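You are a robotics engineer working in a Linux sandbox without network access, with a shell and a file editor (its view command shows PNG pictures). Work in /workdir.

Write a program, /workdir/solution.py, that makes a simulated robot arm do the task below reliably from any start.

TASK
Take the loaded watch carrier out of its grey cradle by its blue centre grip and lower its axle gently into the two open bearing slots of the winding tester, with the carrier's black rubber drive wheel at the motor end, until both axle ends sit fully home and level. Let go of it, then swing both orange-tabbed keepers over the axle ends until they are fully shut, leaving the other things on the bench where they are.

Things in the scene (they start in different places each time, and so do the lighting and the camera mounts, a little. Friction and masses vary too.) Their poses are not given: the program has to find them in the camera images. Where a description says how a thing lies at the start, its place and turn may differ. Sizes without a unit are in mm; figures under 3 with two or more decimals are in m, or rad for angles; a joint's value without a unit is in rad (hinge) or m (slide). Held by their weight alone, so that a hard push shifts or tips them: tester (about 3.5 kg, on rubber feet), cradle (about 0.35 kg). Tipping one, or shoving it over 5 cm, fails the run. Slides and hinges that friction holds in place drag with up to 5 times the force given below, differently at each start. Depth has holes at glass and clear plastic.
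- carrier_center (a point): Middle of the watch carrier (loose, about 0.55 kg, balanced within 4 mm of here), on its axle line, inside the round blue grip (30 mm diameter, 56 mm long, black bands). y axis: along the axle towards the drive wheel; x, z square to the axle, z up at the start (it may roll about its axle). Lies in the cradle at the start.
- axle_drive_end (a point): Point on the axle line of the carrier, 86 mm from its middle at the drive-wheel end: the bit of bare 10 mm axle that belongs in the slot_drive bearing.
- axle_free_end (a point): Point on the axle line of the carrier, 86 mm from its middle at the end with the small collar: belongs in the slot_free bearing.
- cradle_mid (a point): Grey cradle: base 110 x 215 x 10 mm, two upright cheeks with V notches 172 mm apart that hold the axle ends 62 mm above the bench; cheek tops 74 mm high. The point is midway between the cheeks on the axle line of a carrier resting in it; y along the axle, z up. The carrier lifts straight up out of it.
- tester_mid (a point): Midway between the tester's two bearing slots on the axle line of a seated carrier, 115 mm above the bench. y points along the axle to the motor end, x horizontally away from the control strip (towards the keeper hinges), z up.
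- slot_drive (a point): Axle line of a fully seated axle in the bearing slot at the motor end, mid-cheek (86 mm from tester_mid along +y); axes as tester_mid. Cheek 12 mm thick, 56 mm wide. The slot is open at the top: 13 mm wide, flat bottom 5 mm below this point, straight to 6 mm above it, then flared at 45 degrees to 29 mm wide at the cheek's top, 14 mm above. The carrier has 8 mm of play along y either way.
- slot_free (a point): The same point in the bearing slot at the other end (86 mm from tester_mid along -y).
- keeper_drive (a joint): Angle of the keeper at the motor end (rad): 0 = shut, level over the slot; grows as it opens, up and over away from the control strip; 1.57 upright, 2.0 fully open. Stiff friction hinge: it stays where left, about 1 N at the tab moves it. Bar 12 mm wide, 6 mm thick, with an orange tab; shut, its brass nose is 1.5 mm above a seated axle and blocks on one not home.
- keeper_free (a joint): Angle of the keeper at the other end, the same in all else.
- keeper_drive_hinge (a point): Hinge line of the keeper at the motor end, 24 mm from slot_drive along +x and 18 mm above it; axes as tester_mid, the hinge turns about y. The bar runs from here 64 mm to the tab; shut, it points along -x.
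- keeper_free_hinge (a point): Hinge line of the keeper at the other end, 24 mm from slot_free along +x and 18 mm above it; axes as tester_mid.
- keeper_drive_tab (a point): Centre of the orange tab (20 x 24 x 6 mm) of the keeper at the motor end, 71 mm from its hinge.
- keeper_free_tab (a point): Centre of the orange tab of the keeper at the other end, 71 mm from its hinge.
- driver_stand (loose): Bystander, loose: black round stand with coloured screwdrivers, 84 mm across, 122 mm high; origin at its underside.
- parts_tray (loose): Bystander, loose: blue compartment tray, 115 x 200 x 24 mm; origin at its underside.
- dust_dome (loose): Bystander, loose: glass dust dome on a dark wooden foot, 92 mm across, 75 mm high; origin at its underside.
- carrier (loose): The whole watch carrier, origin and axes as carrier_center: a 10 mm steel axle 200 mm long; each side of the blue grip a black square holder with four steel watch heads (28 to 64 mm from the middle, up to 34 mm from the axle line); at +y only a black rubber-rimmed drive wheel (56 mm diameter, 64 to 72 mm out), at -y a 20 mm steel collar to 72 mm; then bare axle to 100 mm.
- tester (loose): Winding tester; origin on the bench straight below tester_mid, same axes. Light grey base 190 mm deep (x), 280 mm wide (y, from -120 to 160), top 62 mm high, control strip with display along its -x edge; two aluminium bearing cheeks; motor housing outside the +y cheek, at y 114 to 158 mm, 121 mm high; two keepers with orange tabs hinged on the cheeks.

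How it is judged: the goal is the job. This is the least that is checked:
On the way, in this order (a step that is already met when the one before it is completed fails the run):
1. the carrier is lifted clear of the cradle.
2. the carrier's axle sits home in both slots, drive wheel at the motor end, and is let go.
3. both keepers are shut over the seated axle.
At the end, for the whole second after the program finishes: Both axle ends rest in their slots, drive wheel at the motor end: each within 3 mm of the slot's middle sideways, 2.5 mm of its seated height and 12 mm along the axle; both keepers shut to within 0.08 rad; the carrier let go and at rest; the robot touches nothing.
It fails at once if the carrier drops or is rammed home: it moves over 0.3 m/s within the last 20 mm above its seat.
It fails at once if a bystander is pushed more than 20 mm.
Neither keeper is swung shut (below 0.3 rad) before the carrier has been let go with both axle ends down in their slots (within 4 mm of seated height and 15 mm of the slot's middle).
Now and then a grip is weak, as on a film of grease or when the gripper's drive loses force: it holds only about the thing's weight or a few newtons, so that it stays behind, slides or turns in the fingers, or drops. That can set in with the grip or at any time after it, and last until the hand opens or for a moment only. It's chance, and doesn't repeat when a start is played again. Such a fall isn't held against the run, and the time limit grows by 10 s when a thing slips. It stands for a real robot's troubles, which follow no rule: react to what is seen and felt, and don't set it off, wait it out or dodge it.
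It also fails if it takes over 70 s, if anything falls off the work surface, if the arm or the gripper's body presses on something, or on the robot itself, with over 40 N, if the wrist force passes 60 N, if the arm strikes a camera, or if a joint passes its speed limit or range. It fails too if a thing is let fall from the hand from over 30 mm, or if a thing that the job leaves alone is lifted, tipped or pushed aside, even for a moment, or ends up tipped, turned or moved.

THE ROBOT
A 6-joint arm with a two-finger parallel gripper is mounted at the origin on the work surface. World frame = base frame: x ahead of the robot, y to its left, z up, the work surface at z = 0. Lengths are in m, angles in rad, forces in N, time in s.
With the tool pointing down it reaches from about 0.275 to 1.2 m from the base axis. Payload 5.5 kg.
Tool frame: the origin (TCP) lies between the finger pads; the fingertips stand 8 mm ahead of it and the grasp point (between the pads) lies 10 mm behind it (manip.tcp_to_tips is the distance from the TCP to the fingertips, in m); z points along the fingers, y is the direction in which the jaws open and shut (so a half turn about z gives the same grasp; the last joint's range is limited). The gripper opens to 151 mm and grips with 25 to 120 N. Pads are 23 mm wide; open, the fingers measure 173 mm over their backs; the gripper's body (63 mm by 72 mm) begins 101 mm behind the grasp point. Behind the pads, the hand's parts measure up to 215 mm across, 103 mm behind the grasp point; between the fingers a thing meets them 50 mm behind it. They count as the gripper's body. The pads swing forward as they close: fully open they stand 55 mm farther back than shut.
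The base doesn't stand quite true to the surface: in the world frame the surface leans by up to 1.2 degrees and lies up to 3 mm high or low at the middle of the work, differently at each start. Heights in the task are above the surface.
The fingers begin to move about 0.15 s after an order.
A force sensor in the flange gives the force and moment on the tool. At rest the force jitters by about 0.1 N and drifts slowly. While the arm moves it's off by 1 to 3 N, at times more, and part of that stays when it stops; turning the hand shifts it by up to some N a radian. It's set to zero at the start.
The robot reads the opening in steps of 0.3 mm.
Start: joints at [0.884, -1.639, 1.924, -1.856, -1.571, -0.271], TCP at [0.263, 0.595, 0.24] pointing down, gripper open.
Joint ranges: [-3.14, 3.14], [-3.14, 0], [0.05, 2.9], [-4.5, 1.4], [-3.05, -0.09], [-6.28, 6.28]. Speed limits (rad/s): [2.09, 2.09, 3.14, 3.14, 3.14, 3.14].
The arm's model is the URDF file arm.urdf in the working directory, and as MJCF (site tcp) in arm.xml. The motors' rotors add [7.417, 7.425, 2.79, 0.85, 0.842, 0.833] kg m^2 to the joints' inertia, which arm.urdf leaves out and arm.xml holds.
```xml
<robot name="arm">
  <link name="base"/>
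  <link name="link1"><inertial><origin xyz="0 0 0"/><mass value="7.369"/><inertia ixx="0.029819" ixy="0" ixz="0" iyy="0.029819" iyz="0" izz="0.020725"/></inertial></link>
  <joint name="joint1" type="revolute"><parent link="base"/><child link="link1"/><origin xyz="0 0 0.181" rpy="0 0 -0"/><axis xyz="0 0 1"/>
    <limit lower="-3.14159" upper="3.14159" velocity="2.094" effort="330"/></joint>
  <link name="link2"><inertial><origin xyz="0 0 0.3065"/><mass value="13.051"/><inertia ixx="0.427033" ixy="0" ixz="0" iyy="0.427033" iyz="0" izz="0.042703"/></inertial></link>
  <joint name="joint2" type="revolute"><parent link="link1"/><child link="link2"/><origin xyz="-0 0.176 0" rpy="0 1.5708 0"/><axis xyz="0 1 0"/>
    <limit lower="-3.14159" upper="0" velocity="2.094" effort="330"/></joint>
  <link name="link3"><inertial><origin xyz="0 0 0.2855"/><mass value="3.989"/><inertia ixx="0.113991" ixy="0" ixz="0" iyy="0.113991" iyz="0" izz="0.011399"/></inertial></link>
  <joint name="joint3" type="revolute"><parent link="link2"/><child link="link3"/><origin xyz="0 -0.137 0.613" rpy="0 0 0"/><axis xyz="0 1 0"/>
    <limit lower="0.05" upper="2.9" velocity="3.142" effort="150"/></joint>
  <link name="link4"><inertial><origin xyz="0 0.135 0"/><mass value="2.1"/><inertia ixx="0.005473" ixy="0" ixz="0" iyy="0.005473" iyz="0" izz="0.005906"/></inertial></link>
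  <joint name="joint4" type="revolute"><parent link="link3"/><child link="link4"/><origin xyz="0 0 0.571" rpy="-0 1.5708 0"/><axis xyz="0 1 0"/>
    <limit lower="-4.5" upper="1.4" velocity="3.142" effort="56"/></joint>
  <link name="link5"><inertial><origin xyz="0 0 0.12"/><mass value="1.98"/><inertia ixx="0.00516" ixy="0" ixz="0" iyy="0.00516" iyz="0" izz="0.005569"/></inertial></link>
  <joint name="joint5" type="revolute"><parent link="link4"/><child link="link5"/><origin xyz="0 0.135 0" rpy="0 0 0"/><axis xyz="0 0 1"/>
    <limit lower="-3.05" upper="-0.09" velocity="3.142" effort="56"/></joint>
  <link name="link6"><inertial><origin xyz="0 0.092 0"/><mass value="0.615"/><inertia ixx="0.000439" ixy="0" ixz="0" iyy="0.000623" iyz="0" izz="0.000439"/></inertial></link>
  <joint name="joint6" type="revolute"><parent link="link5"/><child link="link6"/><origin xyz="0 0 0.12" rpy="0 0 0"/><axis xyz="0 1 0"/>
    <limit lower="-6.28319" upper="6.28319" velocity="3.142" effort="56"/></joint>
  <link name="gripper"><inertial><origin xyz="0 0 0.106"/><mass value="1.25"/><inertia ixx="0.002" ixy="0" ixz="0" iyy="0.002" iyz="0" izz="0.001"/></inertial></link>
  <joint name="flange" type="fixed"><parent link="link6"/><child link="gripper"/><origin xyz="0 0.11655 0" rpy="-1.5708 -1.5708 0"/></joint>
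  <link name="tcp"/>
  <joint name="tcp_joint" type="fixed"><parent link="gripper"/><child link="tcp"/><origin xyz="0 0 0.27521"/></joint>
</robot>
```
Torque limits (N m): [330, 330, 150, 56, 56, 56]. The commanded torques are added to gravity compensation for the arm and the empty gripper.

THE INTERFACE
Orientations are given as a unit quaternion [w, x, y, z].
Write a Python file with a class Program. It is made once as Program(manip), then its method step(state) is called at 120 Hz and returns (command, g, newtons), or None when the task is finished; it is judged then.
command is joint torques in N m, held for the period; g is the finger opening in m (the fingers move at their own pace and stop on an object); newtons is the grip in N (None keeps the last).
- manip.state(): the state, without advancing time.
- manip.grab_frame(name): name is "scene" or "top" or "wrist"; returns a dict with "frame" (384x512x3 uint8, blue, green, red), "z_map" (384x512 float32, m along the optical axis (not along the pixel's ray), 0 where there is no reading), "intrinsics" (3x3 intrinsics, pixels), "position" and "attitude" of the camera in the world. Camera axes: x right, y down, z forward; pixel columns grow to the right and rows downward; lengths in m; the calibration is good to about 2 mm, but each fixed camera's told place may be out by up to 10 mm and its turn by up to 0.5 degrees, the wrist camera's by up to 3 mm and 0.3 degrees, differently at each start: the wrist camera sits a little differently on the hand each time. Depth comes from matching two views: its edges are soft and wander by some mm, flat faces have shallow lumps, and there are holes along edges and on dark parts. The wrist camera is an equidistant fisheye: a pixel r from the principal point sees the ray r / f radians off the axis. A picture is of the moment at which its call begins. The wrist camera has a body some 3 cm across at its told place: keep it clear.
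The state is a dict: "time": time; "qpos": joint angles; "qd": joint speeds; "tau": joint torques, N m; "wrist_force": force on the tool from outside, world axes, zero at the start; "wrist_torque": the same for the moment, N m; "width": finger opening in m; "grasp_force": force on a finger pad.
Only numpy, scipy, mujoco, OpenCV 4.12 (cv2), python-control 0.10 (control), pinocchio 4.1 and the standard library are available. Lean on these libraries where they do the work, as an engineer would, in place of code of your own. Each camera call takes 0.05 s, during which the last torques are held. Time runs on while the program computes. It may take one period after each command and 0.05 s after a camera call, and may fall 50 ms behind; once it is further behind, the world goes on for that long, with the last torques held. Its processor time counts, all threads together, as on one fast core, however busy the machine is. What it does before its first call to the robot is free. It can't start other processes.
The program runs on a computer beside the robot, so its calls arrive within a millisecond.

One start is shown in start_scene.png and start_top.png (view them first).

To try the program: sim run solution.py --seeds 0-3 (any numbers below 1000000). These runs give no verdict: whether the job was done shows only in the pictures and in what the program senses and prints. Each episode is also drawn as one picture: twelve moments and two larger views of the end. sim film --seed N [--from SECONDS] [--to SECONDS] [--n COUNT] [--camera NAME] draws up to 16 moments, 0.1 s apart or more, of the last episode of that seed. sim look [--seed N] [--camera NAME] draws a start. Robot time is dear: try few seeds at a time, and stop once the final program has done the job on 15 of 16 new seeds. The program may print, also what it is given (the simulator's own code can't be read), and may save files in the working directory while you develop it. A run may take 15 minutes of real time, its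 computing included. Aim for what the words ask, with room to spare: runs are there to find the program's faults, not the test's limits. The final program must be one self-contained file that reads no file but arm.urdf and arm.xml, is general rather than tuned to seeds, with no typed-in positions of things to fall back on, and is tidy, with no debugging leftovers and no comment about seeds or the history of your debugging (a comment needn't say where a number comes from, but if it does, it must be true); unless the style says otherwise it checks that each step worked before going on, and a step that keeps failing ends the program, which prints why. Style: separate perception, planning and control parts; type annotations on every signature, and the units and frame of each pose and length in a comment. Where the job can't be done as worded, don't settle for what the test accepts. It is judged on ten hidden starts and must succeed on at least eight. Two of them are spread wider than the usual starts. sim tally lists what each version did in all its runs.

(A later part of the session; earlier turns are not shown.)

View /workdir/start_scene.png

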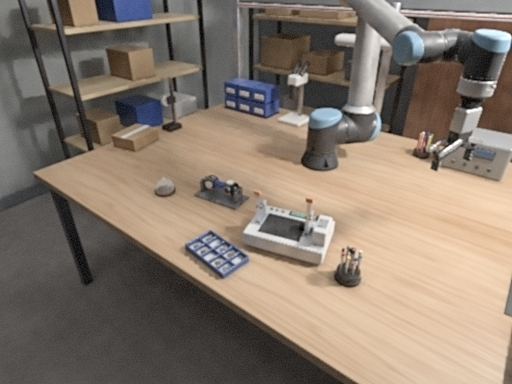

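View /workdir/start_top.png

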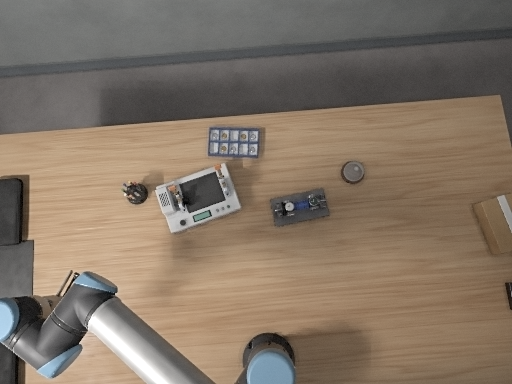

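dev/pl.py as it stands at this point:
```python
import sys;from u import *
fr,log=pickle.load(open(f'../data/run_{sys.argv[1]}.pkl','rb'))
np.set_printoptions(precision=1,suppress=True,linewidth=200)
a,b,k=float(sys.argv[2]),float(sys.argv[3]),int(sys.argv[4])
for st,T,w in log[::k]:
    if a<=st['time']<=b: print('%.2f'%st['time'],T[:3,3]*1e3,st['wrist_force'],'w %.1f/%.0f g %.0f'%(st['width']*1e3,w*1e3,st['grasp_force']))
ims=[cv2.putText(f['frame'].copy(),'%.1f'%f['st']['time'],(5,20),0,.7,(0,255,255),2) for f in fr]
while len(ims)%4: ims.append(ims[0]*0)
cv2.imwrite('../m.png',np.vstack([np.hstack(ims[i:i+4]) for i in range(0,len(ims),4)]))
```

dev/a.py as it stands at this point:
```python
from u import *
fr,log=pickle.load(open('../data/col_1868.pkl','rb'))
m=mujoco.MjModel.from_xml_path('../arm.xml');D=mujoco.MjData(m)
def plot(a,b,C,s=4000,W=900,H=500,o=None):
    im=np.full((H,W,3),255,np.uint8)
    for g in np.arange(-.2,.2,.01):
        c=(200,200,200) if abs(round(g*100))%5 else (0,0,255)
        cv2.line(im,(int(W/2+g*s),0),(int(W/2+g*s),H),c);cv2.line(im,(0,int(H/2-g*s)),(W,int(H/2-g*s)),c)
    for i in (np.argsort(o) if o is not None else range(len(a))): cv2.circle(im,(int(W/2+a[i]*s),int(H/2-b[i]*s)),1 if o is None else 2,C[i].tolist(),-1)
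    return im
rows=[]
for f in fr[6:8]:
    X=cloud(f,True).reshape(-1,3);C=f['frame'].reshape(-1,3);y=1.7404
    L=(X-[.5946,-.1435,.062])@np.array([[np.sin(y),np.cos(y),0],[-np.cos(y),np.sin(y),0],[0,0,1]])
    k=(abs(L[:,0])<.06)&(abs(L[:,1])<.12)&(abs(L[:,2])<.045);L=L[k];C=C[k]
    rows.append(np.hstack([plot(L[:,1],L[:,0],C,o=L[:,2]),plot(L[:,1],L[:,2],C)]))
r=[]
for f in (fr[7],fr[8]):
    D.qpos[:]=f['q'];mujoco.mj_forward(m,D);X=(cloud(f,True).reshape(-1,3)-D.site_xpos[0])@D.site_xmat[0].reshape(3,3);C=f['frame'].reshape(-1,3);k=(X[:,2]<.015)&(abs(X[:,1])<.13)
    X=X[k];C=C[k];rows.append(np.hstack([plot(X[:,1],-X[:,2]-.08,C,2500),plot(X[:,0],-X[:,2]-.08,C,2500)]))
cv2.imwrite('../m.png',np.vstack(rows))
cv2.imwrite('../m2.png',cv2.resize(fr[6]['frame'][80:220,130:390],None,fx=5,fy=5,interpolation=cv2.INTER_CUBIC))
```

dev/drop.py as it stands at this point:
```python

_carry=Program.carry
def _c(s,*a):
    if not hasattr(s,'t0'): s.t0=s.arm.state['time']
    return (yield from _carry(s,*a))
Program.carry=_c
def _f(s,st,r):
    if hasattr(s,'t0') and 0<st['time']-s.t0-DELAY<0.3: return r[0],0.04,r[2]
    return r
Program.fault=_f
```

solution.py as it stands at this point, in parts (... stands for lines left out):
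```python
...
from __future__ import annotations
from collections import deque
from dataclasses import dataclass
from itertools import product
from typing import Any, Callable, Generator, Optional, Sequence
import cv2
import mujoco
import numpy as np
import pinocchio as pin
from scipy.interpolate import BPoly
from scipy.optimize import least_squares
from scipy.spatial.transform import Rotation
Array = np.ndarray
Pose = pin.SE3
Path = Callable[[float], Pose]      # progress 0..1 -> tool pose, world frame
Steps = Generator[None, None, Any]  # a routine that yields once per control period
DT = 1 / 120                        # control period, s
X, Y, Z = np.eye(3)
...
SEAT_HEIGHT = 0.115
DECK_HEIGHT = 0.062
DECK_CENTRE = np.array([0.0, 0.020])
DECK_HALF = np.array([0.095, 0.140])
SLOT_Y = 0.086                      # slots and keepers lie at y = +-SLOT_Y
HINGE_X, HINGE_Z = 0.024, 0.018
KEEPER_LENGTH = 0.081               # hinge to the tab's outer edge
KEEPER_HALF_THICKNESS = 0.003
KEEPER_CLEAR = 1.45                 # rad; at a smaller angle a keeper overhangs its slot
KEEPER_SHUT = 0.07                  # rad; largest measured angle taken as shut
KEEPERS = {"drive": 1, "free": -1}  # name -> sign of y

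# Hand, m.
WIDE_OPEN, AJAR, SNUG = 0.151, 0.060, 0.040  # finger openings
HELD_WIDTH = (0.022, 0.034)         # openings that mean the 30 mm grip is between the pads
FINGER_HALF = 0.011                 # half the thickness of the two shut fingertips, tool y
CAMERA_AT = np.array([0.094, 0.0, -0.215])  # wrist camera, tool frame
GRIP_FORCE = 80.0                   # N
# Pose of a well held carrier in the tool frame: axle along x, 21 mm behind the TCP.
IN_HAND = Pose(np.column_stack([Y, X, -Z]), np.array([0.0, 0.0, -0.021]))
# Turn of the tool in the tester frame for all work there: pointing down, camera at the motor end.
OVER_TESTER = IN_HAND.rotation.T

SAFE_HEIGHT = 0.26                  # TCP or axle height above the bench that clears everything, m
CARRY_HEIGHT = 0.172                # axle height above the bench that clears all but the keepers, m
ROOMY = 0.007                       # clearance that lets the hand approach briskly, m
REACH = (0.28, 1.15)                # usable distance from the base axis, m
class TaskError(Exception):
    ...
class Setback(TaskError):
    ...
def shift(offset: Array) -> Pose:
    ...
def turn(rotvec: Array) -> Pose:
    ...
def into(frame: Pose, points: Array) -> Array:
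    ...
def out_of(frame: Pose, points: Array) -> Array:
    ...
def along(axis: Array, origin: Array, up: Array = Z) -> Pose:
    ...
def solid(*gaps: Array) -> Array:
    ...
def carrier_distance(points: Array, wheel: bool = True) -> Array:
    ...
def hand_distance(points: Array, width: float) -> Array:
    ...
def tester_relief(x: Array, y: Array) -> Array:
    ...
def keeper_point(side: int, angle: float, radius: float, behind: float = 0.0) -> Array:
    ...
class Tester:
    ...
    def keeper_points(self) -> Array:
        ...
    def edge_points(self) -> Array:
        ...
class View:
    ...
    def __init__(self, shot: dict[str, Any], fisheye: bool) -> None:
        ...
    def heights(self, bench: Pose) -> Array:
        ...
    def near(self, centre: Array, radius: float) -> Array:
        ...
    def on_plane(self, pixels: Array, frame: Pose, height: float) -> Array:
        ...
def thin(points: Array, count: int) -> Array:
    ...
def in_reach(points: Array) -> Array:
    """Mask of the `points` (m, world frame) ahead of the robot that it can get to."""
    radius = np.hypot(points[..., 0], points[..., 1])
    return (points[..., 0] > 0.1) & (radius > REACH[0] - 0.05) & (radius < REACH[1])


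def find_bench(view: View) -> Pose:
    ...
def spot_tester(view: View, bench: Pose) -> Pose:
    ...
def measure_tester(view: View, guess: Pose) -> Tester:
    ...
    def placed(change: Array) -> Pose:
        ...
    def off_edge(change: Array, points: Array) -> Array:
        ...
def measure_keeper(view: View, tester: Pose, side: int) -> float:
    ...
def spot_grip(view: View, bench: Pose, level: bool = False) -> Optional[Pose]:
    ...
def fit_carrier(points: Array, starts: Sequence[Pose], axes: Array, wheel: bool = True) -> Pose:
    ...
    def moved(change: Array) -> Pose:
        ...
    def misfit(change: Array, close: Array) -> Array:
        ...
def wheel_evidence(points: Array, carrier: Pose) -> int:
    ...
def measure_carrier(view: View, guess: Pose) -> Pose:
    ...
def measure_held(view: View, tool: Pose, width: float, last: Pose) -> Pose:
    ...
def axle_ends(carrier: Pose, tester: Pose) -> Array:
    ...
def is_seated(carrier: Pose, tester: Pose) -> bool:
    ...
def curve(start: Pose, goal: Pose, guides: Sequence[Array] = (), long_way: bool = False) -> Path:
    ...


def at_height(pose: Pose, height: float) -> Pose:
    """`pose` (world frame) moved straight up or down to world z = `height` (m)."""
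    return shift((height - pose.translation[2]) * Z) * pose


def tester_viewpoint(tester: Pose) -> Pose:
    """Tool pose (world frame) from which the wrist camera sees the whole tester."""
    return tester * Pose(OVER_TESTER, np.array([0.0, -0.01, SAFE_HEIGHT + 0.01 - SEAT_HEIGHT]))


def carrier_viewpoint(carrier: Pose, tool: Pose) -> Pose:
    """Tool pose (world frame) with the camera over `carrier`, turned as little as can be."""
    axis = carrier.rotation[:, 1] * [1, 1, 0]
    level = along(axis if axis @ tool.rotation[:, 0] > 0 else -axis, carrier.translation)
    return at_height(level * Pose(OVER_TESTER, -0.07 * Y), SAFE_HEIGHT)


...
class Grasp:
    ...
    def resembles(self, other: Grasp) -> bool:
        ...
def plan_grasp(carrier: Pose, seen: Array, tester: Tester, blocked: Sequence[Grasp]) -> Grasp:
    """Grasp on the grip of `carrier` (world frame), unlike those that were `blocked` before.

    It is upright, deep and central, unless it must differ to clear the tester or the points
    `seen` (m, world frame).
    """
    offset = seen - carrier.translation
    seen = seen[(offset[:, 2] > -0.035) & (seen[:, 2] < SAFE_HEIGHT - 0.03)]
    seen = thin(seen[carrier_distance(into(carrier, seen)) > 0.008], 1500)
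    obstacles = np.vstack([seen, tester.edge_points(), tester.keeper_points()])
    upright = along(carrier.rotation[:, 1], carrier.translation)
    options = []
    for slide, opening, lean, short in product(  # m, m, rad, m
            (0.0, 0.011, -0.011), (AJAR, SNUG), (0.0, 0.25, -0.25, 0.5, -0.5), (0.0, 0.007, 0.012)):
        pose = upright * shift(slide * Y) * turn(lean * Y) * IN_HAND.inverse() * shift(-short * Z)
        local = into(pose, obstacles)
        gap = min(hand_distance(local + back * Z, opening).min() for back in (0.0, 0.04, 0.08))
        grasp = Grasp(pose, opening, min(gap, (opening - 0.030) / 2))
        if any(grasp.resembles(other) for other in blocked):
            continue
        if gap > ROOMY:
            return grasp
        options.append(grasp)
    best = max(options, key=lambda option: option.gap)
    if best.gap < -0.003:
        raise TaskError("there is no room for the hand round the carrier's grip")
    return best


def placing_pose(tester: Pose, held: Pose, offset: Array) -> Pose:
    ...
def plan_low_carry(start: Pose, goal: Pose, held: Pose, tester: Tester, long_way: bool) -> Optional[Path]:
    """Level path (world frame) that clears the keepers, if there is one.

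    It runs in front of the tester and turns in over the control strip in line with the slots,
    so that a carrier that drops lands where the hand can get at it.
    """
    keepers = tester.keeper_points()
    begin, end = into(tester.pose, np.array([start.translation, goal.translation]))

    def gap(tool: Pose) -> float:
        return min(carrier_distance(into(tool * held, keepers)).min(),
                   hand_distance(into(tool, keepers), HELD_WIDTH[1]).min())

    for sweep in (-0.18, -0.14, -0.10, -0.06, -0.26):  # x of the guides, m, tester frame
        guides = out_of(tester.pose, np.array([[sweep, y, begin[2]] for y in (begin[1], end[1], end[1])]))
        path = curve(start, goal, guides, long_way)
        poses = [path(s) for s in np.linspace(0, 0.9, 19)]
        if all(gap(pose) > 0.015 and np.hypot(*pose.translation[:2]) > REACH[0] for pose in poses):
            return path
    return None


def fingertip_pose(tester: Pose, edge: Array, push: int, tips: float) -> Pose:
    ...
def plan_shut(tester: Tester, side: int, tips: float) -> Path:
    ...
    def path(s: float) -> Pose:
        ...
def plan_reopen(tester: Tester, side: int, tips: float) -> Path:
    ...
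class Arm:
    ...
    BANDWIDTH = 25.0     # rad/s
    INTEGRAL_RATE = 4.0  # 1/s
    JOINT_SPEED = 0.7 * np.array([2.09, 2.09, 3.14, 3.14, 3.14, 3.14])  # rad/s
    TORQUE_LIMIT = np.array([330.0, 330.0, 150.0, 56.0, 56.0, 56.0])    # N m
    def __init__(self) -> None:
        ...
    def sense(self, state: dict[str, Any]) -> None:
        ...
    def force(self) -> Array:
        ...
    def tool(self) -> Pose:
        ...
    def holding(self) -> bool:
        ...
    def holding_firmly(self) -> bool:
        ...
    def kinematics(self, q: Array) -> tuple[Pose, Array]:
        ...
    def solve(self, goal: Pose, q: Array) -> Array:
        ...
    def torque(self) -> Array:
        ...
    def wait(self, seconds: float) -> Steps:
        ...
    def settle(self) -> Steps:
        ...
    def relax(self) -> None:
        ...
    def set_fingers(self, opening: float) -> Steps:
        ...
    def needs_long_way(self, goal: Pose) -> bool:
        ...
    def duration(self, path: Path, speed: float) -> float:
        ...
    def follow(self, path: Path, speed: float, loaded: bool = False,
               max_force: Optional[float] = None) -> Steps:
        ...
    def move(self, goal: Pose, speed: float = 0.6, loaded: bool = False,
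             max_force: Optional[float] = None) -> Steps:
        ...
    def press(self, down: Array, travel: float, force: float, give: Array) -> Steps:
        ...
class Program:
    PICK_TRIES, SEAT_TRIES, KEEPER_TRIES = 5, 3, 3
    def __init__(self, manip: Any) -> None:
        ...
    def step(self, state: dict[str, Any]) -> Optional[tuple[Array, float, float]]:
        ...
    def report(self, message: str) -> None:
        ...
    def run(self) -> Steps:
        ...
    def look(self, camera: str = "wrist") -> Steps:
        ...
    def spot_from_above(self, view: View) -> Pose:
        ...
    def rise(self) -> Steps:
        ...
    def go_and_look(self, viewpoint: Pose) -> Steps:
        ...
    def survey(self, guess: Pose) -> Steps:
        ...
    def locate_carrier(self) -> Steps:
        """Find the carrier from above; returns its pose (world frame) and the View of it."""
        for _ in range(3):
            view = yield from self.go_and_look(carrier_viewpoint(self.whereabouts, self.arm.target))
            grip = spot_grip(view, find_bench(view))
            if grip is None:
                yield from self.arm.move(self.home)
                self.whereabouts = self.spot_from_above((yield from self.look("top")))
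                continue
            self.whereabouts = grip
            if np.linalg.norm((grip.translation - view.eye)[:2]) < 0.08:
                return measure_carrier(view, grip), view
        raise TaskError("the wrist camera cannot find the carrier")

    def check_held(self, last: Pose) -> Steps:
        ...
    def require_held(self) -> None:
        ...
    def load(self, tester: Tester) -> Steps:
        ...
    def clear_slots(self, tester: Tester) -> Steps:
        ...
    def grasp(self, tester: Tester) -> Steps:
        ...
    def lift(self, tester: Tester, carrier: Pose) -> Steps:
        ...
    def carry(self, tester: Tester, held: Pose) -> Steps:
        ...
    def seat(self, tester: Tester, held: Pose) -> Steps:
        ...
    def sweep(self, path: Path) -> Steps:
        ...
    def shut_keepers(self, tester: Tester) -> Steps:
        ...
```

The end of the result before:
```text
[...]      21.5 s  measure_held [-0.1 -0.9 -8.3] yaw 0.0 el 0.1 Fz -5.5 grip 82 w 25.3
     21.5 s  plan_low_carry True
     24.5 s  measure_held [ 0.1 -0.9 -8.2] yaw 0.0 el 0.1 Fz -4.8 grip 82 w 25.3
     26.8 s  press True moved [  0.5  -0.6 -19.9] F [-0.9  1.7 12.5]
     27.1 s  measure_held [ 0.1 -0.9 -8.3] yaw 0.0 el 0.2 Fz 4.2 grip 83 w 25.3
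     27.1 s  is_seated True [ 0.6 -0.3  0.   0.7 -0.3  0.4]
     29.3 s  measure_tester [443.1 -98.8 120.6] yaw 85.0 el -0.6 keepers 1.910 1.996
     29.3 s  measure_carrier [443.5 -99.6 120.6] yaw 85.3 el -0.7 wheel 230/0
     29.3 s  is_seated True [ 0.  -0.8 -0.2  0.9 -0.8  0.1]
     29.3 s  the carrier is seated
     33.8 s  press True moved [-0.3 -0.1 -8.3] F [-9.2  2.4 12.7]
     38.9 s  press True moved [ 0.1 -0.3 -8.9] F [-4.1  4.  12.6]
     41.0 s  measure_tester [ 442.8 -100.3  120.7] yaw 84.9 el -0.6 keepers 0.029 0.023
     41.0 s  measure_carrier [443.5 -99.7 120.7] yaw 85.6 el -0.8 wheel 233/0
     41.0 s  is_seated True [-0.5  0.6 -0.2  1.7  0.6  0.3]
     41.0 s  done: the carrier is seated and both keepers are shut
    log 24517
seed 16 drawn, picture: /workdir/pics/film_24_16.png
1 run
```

```bash
cd /workdir/dev; python pl.py 24517 0 0 1; cp ../m.png ../m2.png; python pl.py 23461 11.3 12.1 6
```

View /workdir/m.png

View /workdir/m2.png

```text
0.00 [262.1 594.1 239.1] [0. 0. 0.] w 150.8/151 g 0
11.30 [ 343.5 -121.   156.1] [-1.1 -0.3 -5.1] w 26.8/0 g 81
11.35 [ 338.2 -107.6  156.2] [-2.1  0.  -6.4] w 26.8/0 g 81
11.40 [333.6 -94.1 156.4] [-1.  -0.5 -5.7] w 26.8/0 g 81
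11.45 [329.5 -80.4 156.5] [-1.5 -0.8 -5.1] w 26.8/0 g 81
11.50 [326.1 -66.6 156.6] [-0.7  0.2 -5.1] w 26.8/0 g 81
11.55 [323.2 -52.9 156.7] [-1.4  1.1 -4.9] w 26.8/0 g 81
11.60 [320.9 -39.3 156.9] [-1.   0.1 -4. ] w 26.8/0 g 81
11.65 [319.2 -25.8 157. ] [-2.1  0.3 -5.1] w 26.8/0 g 81
11.70 [318.1 -12.6 157.1] [-1.2 -0.2  1. ] w 33.1/0 g 0
11.75 [317.5  -1.1 157.1] [-1.2  2.4  1.4] w 39.6/0 g 0
11.80 [317.4   7.6 157.2] [-0.2  1.5  0.7] w 39.9/0 g 0
11.85 [317.4  13.6 157.2] [-1.3  1.6  0.8] w 39.9/0 g 0
11.90 [317.5  17.  157.2] [-1.1  1.5  1. ] w 39.9/0 g 0
11.95 [317.6  18.1 157.2] [-0.8  1.8  0.6] w 39.3/0 g 0
12.00 [317.6  18.1 157.2] [-1.2 -0.3  0.5] w 32.5/40 g 0
12.05 [317.6  18.1 157.2] [-1.1 -0.5  0.2] w 24.4/40 g 0
12.10 [317.6  18.1 157.2] [-0.8 -0.2  0.5] w 16.4/40 g 0
```

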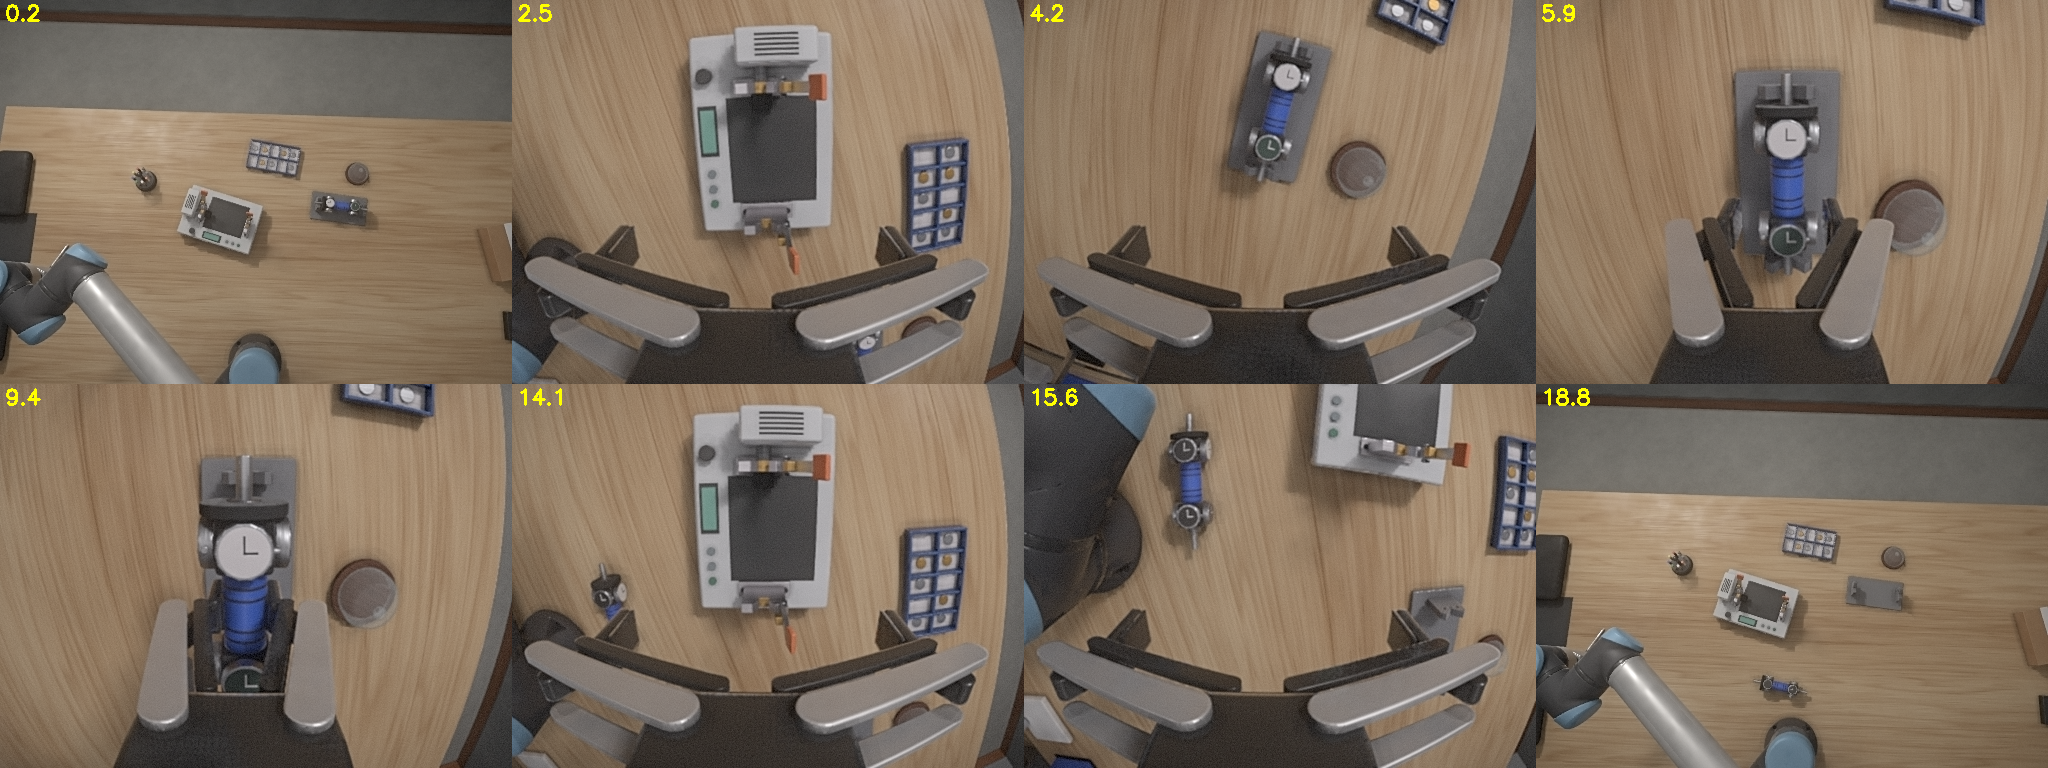

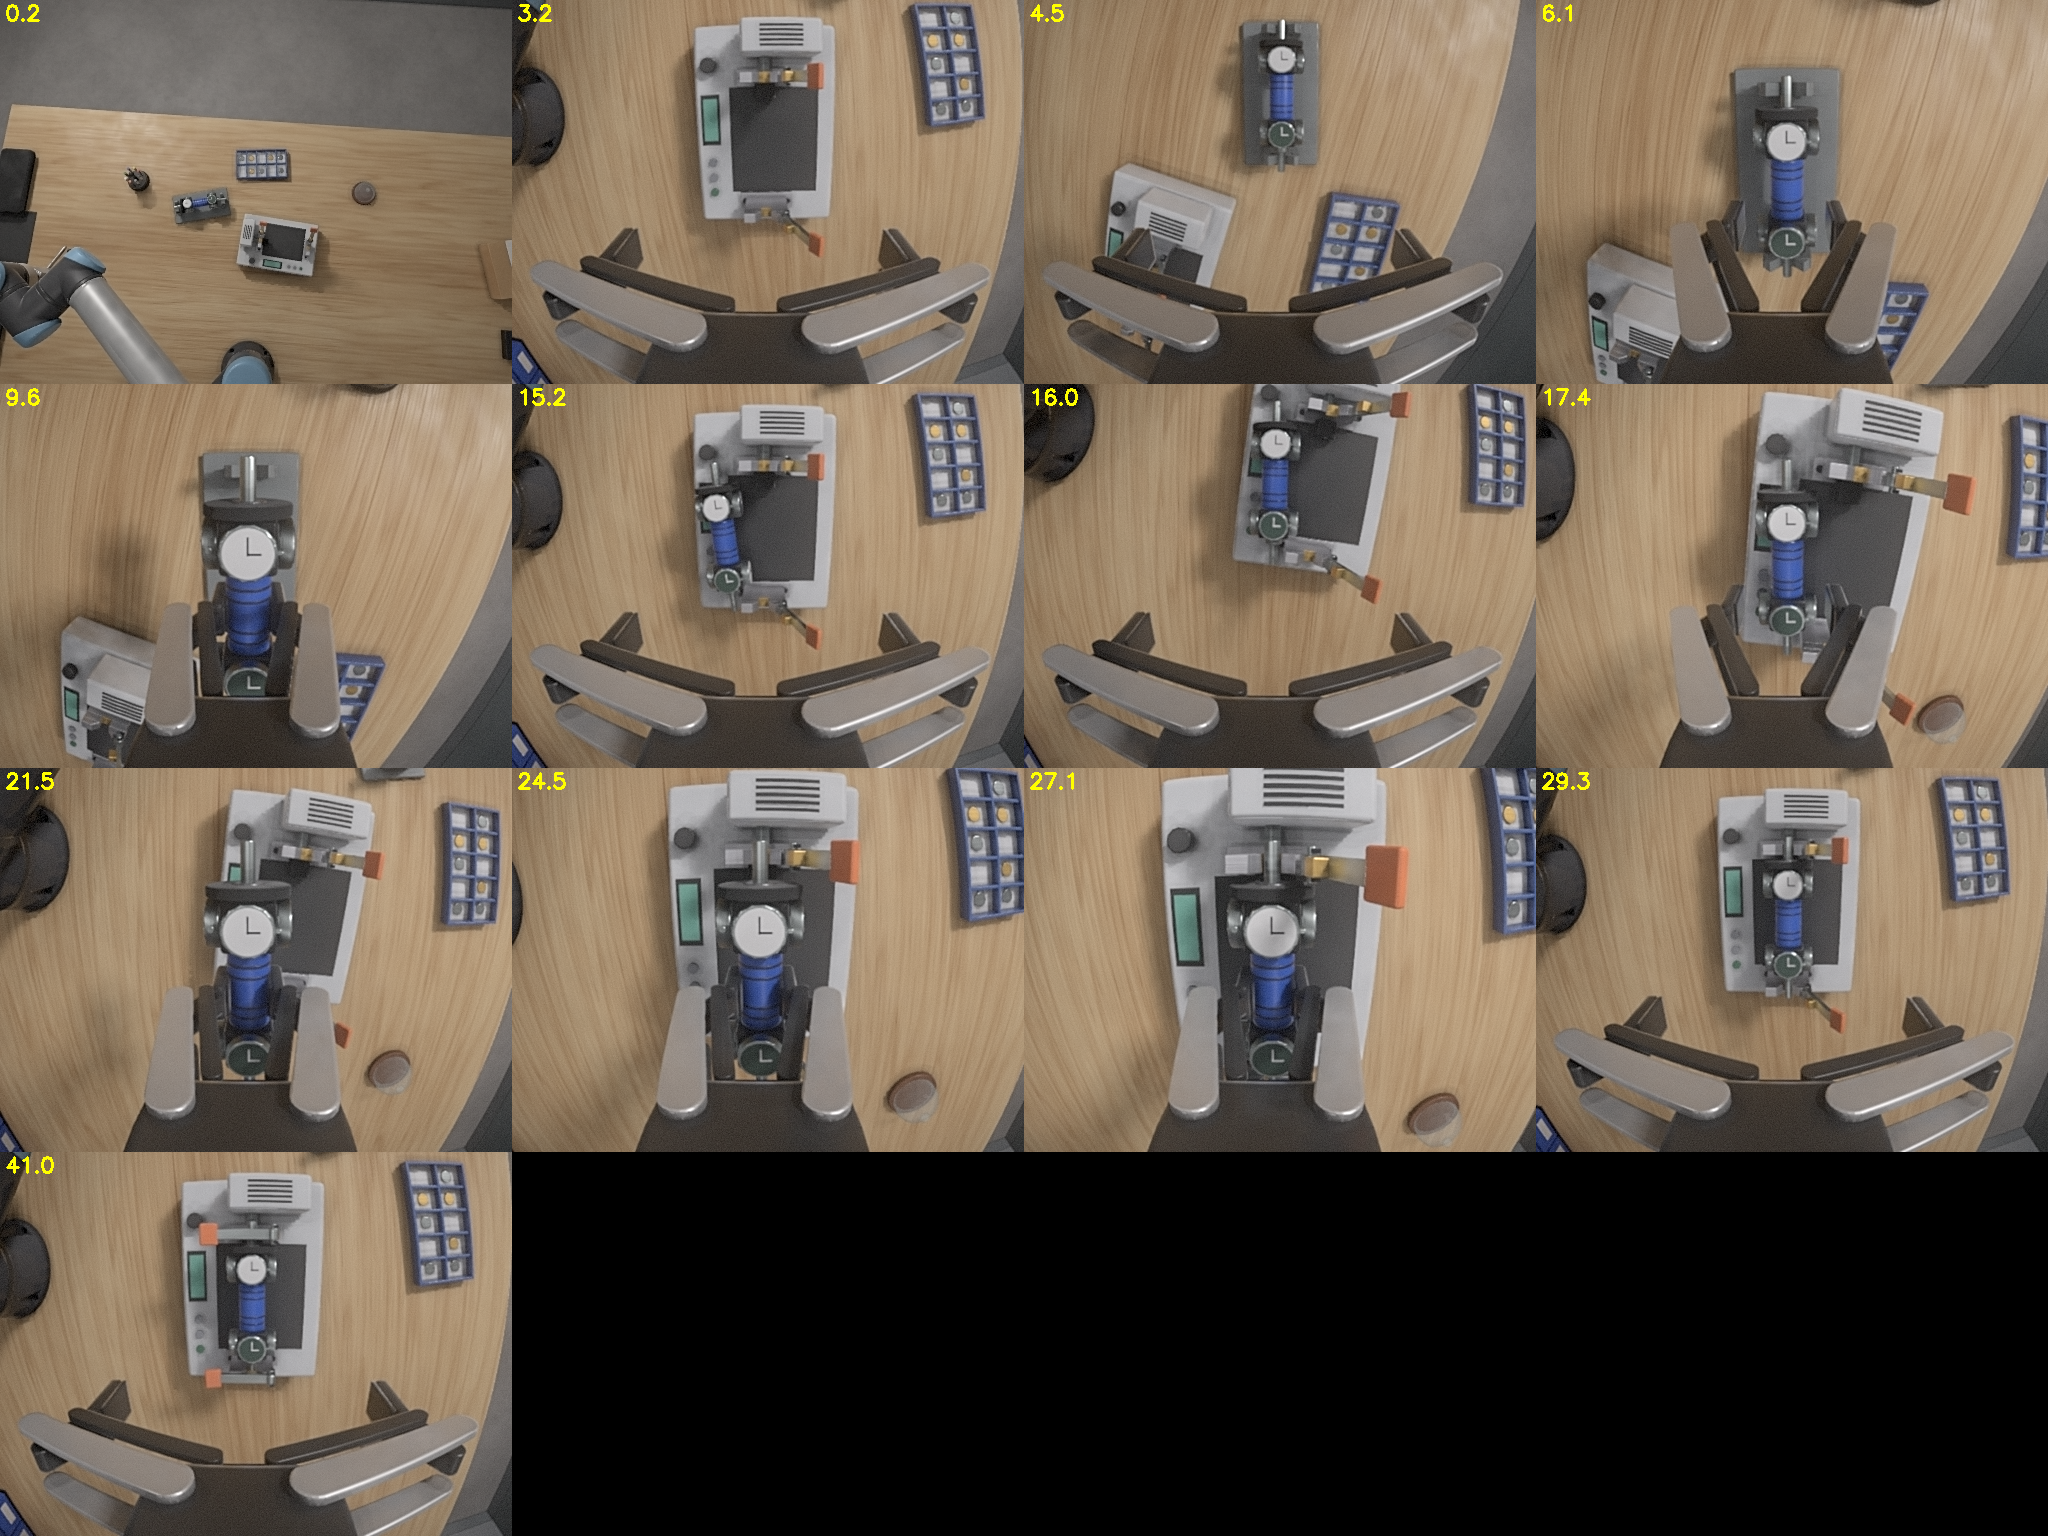

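```bash
cd /workdir; python - <<'E'
s=open('solution.py').read()
def rep(a,b):
    global s
    assert s.count(a)==1,a
    s=s.replace(a,b)
rep('''    """Mask of the `points` (m, world frame) ahead of the robot that it can get to."""
    radius = np.hypot(points[..., 0], points[..., 1])
    return (points[..., 0] > 0.1) & (radius > REACH[0] - 0.05) & (radius < REACH[1])
''','''    """Mask of the `points` (m, world frame) in the work area; near the base only low ones count."""
    radius = np.hypot(points[..., 0], points[..., 1])
    inner = np.where(points[..., 2] < 0.07, REACH[0] / 2, REACH[0])
    return (points[..., 0] > 0.1) & (radius > inner) & (radius < REACH[1])
''')
rep('''    return at_height(level * Pose(OVER_TESTER, -0.07 * Y), SAFE_HEIGHT)
''','''    pose = at_height(level * Pose(OVER_TESTER, -0.07 * Y), SAFE_HEIGHT)
    outwards = pose.translation * [1, 1, 0] / base_distance(pose)
    return shift(max(REACH[0] + 0.03 - base_distance(pose), 0.0) * outwards) * pose
''')
rep('''def tester_viewpoint(''','''def base_distance(pose: Pose) -> float:
    """Distance (m) of the origin of `pose` (world frame) from the base axis."""
    return float(np.hypot(*pose.translation[:2]))


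def tester_viewpoint(''')
rep('''        local = into(pose, obstacles)
''','''        if base_distance(pose * shift(-WRIST_LENGTH * Z)) < REACH[0]:
            continue
        local = into(pose, obstacles)
''')
rep('''    best = max(options, key=lambda option: option.gap)
    if best.gap < -0.003:''','''    best = max(options, key=lambda option: option.gap, default=None)
    if best is None or best.gap < -0.003:''')
rep("GRIP_FORCE = 80.0 ","WRIST_LENGTH = 0.39                 # TCP back to the axis of joint 5\nGRIP_FORCE = 80.0 ")
rep('''    for sweep in (-0.18, -0.14, -0.10, -0.06, -0.26):  # x of the guides, m, tester frame
''','''    # Least distance from the base axis, m, and x of the guides, m, tester frame.
    for nearest, sweep in product((REACH[0] + 0.06, REACH[0]), (-0.18, -0.14, -0.10, -0.06, -0.26)):
''')
rep("all(gap(pose) > 0.015 and np.hypot(*pose.translation[:2]) > REACH[0] for pose in poses)","min(map(base_distance, poses)) > nearest and all(gap(pose) > 0.015 for pose in poses)")
rep('''            if np.linalg.norm((grip.translation - view.eye)[:2]) < 0.08:
''','''            better = carrier_viewpoint(grip, self.arm.target) * shift(CAMERA_AT)
            if np.linalg.norm(better.translation - view.eye) < 0.08:
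''')
open('solution.py','w').write(s)
E
cat > dev/near.py <<'E'

def plan_low_carry(start,goal,held,tester,lw):
    b,e=into(tester.pose,np.array([start.translation,goal.translation]))
    return curve(start,goal,out_of(tester.pose,np.array([[-.18,y,b[2]] for y in(b[1],e[1],e[1])])),lw)
E
(cat solution.py dev/hook.py dev/drop.py dev/near.py; echo DELAY=2.1) > dev/x1.py
# drop at hover
(cat solution.py dev/hook.py; sed 's/Program.carry/Program.seat/' dev/drop.py; echo DELAY=0.0) > dev/x2.py
# reversed carrier + half shut keeper
(cat solution.py dev/hook.py; cat <<'E'
_load=Program.load
def _l(s,T):
    c=yield from s.grasp(T);a=s.arm;p=a.target;up=shift(.06*Z)
    yield from a.move(up*p,.2);q=shift(c.translation)*turn(3.1415*T.pose.rotation[:,2])*shift(-c.translation)*p
    yield from a.move(up*q);yield from a.move(shift(.005*Z)*q,.15);yield from a.press(-Z,.01,8,np.zeros(3));yield from a.set_fingers(AJAR)
    path=plan_shut(T,1,.008);k=(T.angles[1]+.25-1.0)/(T.angles[1]+.13)
    yield from s.sweep(lambda u:path(u*k))
    T,_=yield from s.survey(T.pose);s.report('---- staged')
    return (yield from _load(s,T))
Program.load=_l
E
) > dev/x3.py
# pitched + slid grasp
(cat solution.py dev/hook.py; cat <<'E'
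_pg=plan_grasp
def plan_grasp(c,*a):
    g=_pg(c,*a);g.pose=g.pose*shift([.006,0,-.021])*turn(.3*Y)*shift([0,0,.021-.006]);return g
_lift=Program.lift
def _li(s,T,c):
    yield from _lift(s,T,c)
    return (yield from s.check_held(IN_HAND))
Program.lift=_li
E
) > dev/x4.py
F="grep -v -e drawn -e plan_low"
sim run dev/x1.py --seeds 15|$F; sim run dev/x2.py --seeds 17|$F; sim run dev/x3.py --seeds 18|$F; sim run dev/x4.py --seeds 19|$F
```

```text
seed 15: ran (43.5 s, 0.34 s of it while the program computed)
  peaks (forces smoothed over 0.04 s; joint_speed as a share of its limit): {'wrist_N': 21.32, 'joint_speed': 0.6}
  printed:
      2.5 s  measure_tester [494.2 125.8 116.1] yaw 74.3 el 0.6 keepers 1.989 1.630
      4.2 s  measure_carrier [ 561.8 -308.1   55.9] yaw 83.4 el 0.3 wheel 148/0
      5.9 s  measure_carrier [ 562.7 -306.5   56.2] yaw 84.1 el 0.6 wheel 431/0
      9.4 s  measure_held [  0.7  -2.9 -17.6] yaw -0.2 el 0.7 Fz -5.6 grip 81 w 26.5
     12.0 s  setback: the carrier slipped out of the fingers
     14.1 s  measure_tester [494.1 125.8 116.1] yaw 74.4 el 0.6 keepers 1.988 1.625
     15.5 s  measure_carrier [241.9  37.2  26.2] yaw 70.6 el 0.5 wheel 112/1
     17.4 s  measure_carrier [243.1  37.8  27.1] yaw 70.5 el 0.8 wheel 417/0
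     22.9 s  measure_held [ 0.5 -3.2 -7.8] yaw 0.0 el 0.1 Fz -5.3 grip 82 w 25.3
     25.6 s  measure_held [ 0.6 -3.2 -7.9] yaw 0.0 el 0.2 Fz -5.5 grip 82 w 25.3
     28.0 s  press True moved [  0.7   0.1 -20.3] F [-1.6  0.2 12.6]
     28.2 s  measure_held [ 0.6 -3.1 -7.8] yaw 0.0 el 0.3 Fz 3.4 grip 83 w 25.3
     28.2 s  is_seated True [ 0.9  0.1 -0.4  0.9  0.1 -0.2]
     30.5 s  measure_tester [493.8 125.3 116.1] yaw 74.3 el 0.6 keepers 1.991 1.634
     30.5 s  measure_carrier [493.3 125.2 115.7] yaw 74.5 el 0.7 wheel 229/0
     30.5 s  is_seated True [-0.7 -0.2 -0.3 -0.1 -0.2 -0.4]
     30.5 s  the carrier is seated
     35.1 s  press True moved [ 0.1  0.2 -8.7] F [-6.4  0.1 12.8]
     39.9 s  press True moved [-0.2  0.1 -9.4] F [-9.4  2.  12.8]
     42.0 s  measure_tester [493.8 125.1 116.1] yaw 74.4 el 0.6 keepers 0.025 0.015
     42.0 s  measure_carrier [493.2 124.8 115.9] yaw 74.5 el 0.5 wheel 225/0
     42.0 s  is_seated True [-0.6 -0.4 -0.3 -0.4 -0.4 -0.1]
     42.0 s  done: the carrier is seated and both keepers are shut
    log 25894
1 run
seed 17: ran (29.47 s, 0.18 s of it while the program computed)
  peaks (forces smoothed over 0.04 s; joint_speed as a share of its limit): {'wrist_N': 46.21, 'joint_speed': 0.52}
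  printed:
      2.4 s  measure_tester [577.8 204.4 118.3] yaw 85.2 el 0.9 keepers 2.019 1.953
      4.0 s  measure_carrier [ 620.7 -176.7   59.5] yaw 94.2 el 1.0 wheel 136/0
      5.7 s  measure_carrier [ 619.9 -177.5   60.2] yaw 94.0 el 0.9 wheel 424/0
      9.2 s  measure_held [  0.2  -0.9 -20.9] yaw 0.0 el 0.1 Fz -4.9 grip 81 w 27.1
     12.9 s  measure_held [  0.2  -0.8 -20.9] yaw 0.0 el 0.2 Fz -4.4 grip 81 w 27.1
     13.9 s  press True moved [ 5.3 -0.2  3.3] F [ 6.4  0.2 16.6]
     14.1 s  setback: the carrier slipped out of the fingers
     16.4 s  measure_tester [577.9 204.5 118.3] yaw 85.7 el 0.9 keepers 2.023 1.957
     16.4 s  measure_carrier [576.4 201.5 118.6] yaw 85.2 el 1.0 wheel 232/0
     16.4 s  is_seated True [-0.5 -3.1  0.5 -2.  -3.1  0.3]
     16.4 s  the carrier is seated
     20.9 s  press True moved [-0.1  0.2 -6.3] F [-6.9 -0.4 12.7]
     25.9 s  press True moved [-0.1  0.1 -6.5] F [-8.  -0.1 12.7]
     28.0 s  measure_tester [578.  204.4 118.2] yaw 85.6 el 0.9 keepers 0.035 0.031
     28.0 s  measure_carrier [576.5 201.1 118.7] yaw 85.5 el 0.9 wheel 214/0
     28.0 s  is_seated True [-1.  -3.5  0.6 -1.4 -3.5  0.5]
     28.0 s  done: the carrier is seated and both keepers are shut
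    log 27122
1 run
seed 18: ran (56.6 s, 0.26 s of it while the program computed)
  peaks (forces smoothed over 0.04 s; joint_speed as a share of its limit): {'wrist_N': 15.35, 'joint_speed': 0.7}
  printed:
      3.3 s  measure_tester [ 505.5 -150.9  118.2] yaw 75.6 el 0.4 keepers 1.978 2.002
      4.5 s  measure_carrier [604.5 170.2  67.2] yaw 93.3 el 0.0 wheel 150/0
      6.1 s  measure_carrier [604.4 170.5  67. ] yaw 93.0 el 0.0 wheel 418/0
     13.2 s  press True moved [ 0.3  0.  -4.8] F [-1.9 -1.1  9.5]
     21.0 s  measure_tester [ 505.6 -150.9  118.3] yaw 75.8 el 0.4 keepers 1.031 2.003
     21.0 s  ---- staged
     25.6 s  measure_tester [ 505.6 -151.3  118.3] yaw 75.7 el 0.4 keepers 1.784 2.004
     26.8 s  measure_carrier [604.4 168.   67.2] yaw -87.0 el -0.2 wheel 102/0
     30.7 s  measure_carrier [604.4 170.6  66.9] yaw -87.2 el -0.2 wheel 370/0
     34.1 s  measure_held [  0.1   0.1 -20.1] yaw 0.0 el 0.1 Fz -5.6 grip 81 w 26.8
     38.2 s  measure_held [  0.   -0.1 -20.2] yaw 0.0 el 0.1 Fz -5.7 grip 81 w 26.8
     40.7 s  press True moved [  0.9  -0.4 -21. ] F [-1.4  1.  12.7]
     40.9 s  measure_held [  0.   -0.  -20.3] yaw 0.0 el 0.1 Fz 3.2 grip 82 w 26.8
     40.9 s  is_seated True [ 0.8 -0.2 -1.   0.7 -0.2 -0.7]
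     43.2 s  measure_tester [ 505.6 -151.3  118.3] yaw 75.7 el 0.4 keepers 1.788 2.006
     43.2 s  measure_carrier [ 506.  -151.6  117.8] yaw 75.7 el 0.3 wheel 205/0
     43.2 s  is_seated True [ 0.4 -0.2 -0.7  0.4 -0.2 -0.4]
     43.2 s  the carrier is seated
     47.7 s  press True moved [  0.3  -0.1 -10.9] F [-5.2  2.3 12.8]
     52.9 s  press True moved [ -0.   -0.2 -10.9] F [-8.5  2.7 12.5]
     55.0 s  measure_tester [ 505.4 -151.5  118.3] yaw 75.8 el 0.4 keepers 0.021 0.019
     55.0 s  measure_carrier [ 505.5 -151.6  117.9] yaw 75.7 el 0.2 wheel 218/0
     55.0 s  is_seated True [ 0.3 -0.2 -0.7 -0.  -0.1 -0.1]
     55.0 s  done: the carrier is seated and both keepers are shut
    log 28237
1 run
seed 19: ran (30.31 s, 0.31 s of it while the program computed)
  peaks (forces smoothed over 0.04 s; joint_speed as a share of its limit): {'wrist_N': 18.0, 'joint_speed': 0.6}
  printed:
      3.2 s  measure_tester [589.6 -86.5 114.4] yaw 74.7 el 0.9 keepers 1.872 1.913
      4.3 s  measure_carrier [419.4 134.3  61.3] yaw 91.7 el 0.7 wheel 144/0
      5.9 s  measure_carrier [419.1 134.5  61.3] yaw 91.6 el 0.7 wheel 246/0
      9.4 s  measure_held [ -6.7  -1.9 -16. ] yaw -0.3 el 17.2 Fz -6.8 grip 81 w 26.5
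      9.6 s  measure_held [ -6.7  -2.  -16. ] yaw 0.0 el 17.2 Fz -6.7 grip 81 w 26.5
     12.4 s  measure_held [ -9.3  -2.1 -11.4] yaw 0.2 el 16.2 Fz -6.3 grip 88 w 25.3
     14.7 s  press True moved [  0.9   0.1 -20.3] F [-1.7 -0.4 13.1]
     14.9 s  measure_held [ -9.2  -2.3 -11.5] yaw 0.9 el 16.3 Fz 2.7 grip 89 w 25.3
     14.9 s  is_seated True [ 1.9  0.1 -0.3 -0.8  0.1  0. ]
     17.2 s  measure_tester [589.7 -86.8 114.5] yaw 74.9 el 0.9 keepers 1.884 1.900
     17.2 s  measure_carrier [590.3 -86.2 114.2] yaw 74.9 el 0.8 wheel 178/0
     17.2 s  is_seated True [ 0.3  0.8 -0.5  0.5  0.8 -0.2]
     17.2 s  the carrier is seated
     21.8 s  press True moved [ 0.1  0.1 -7.9] F [-6.4  1.3 12.5]
     26.7 s  press True moved [-0.1 -0.  -7.4] F [-7.7  2.6 12.7]
     28.8 s  measure_tester [589.7 -86.6 114.4] yaw 74.7 el 0.9 keepers 0.026 0.025
     28.8 s  measure_carrier [589.9 -86.3 114.2] yaw 74.8 el 0.8 wheel 225/0
     28.8 s  is_seated True [-0.   0.4 -0.4  0.3  0.4 -0. ]
     28.8 s  done: the carrier is seated and both keepers are shut
    log 29548
1 run
```

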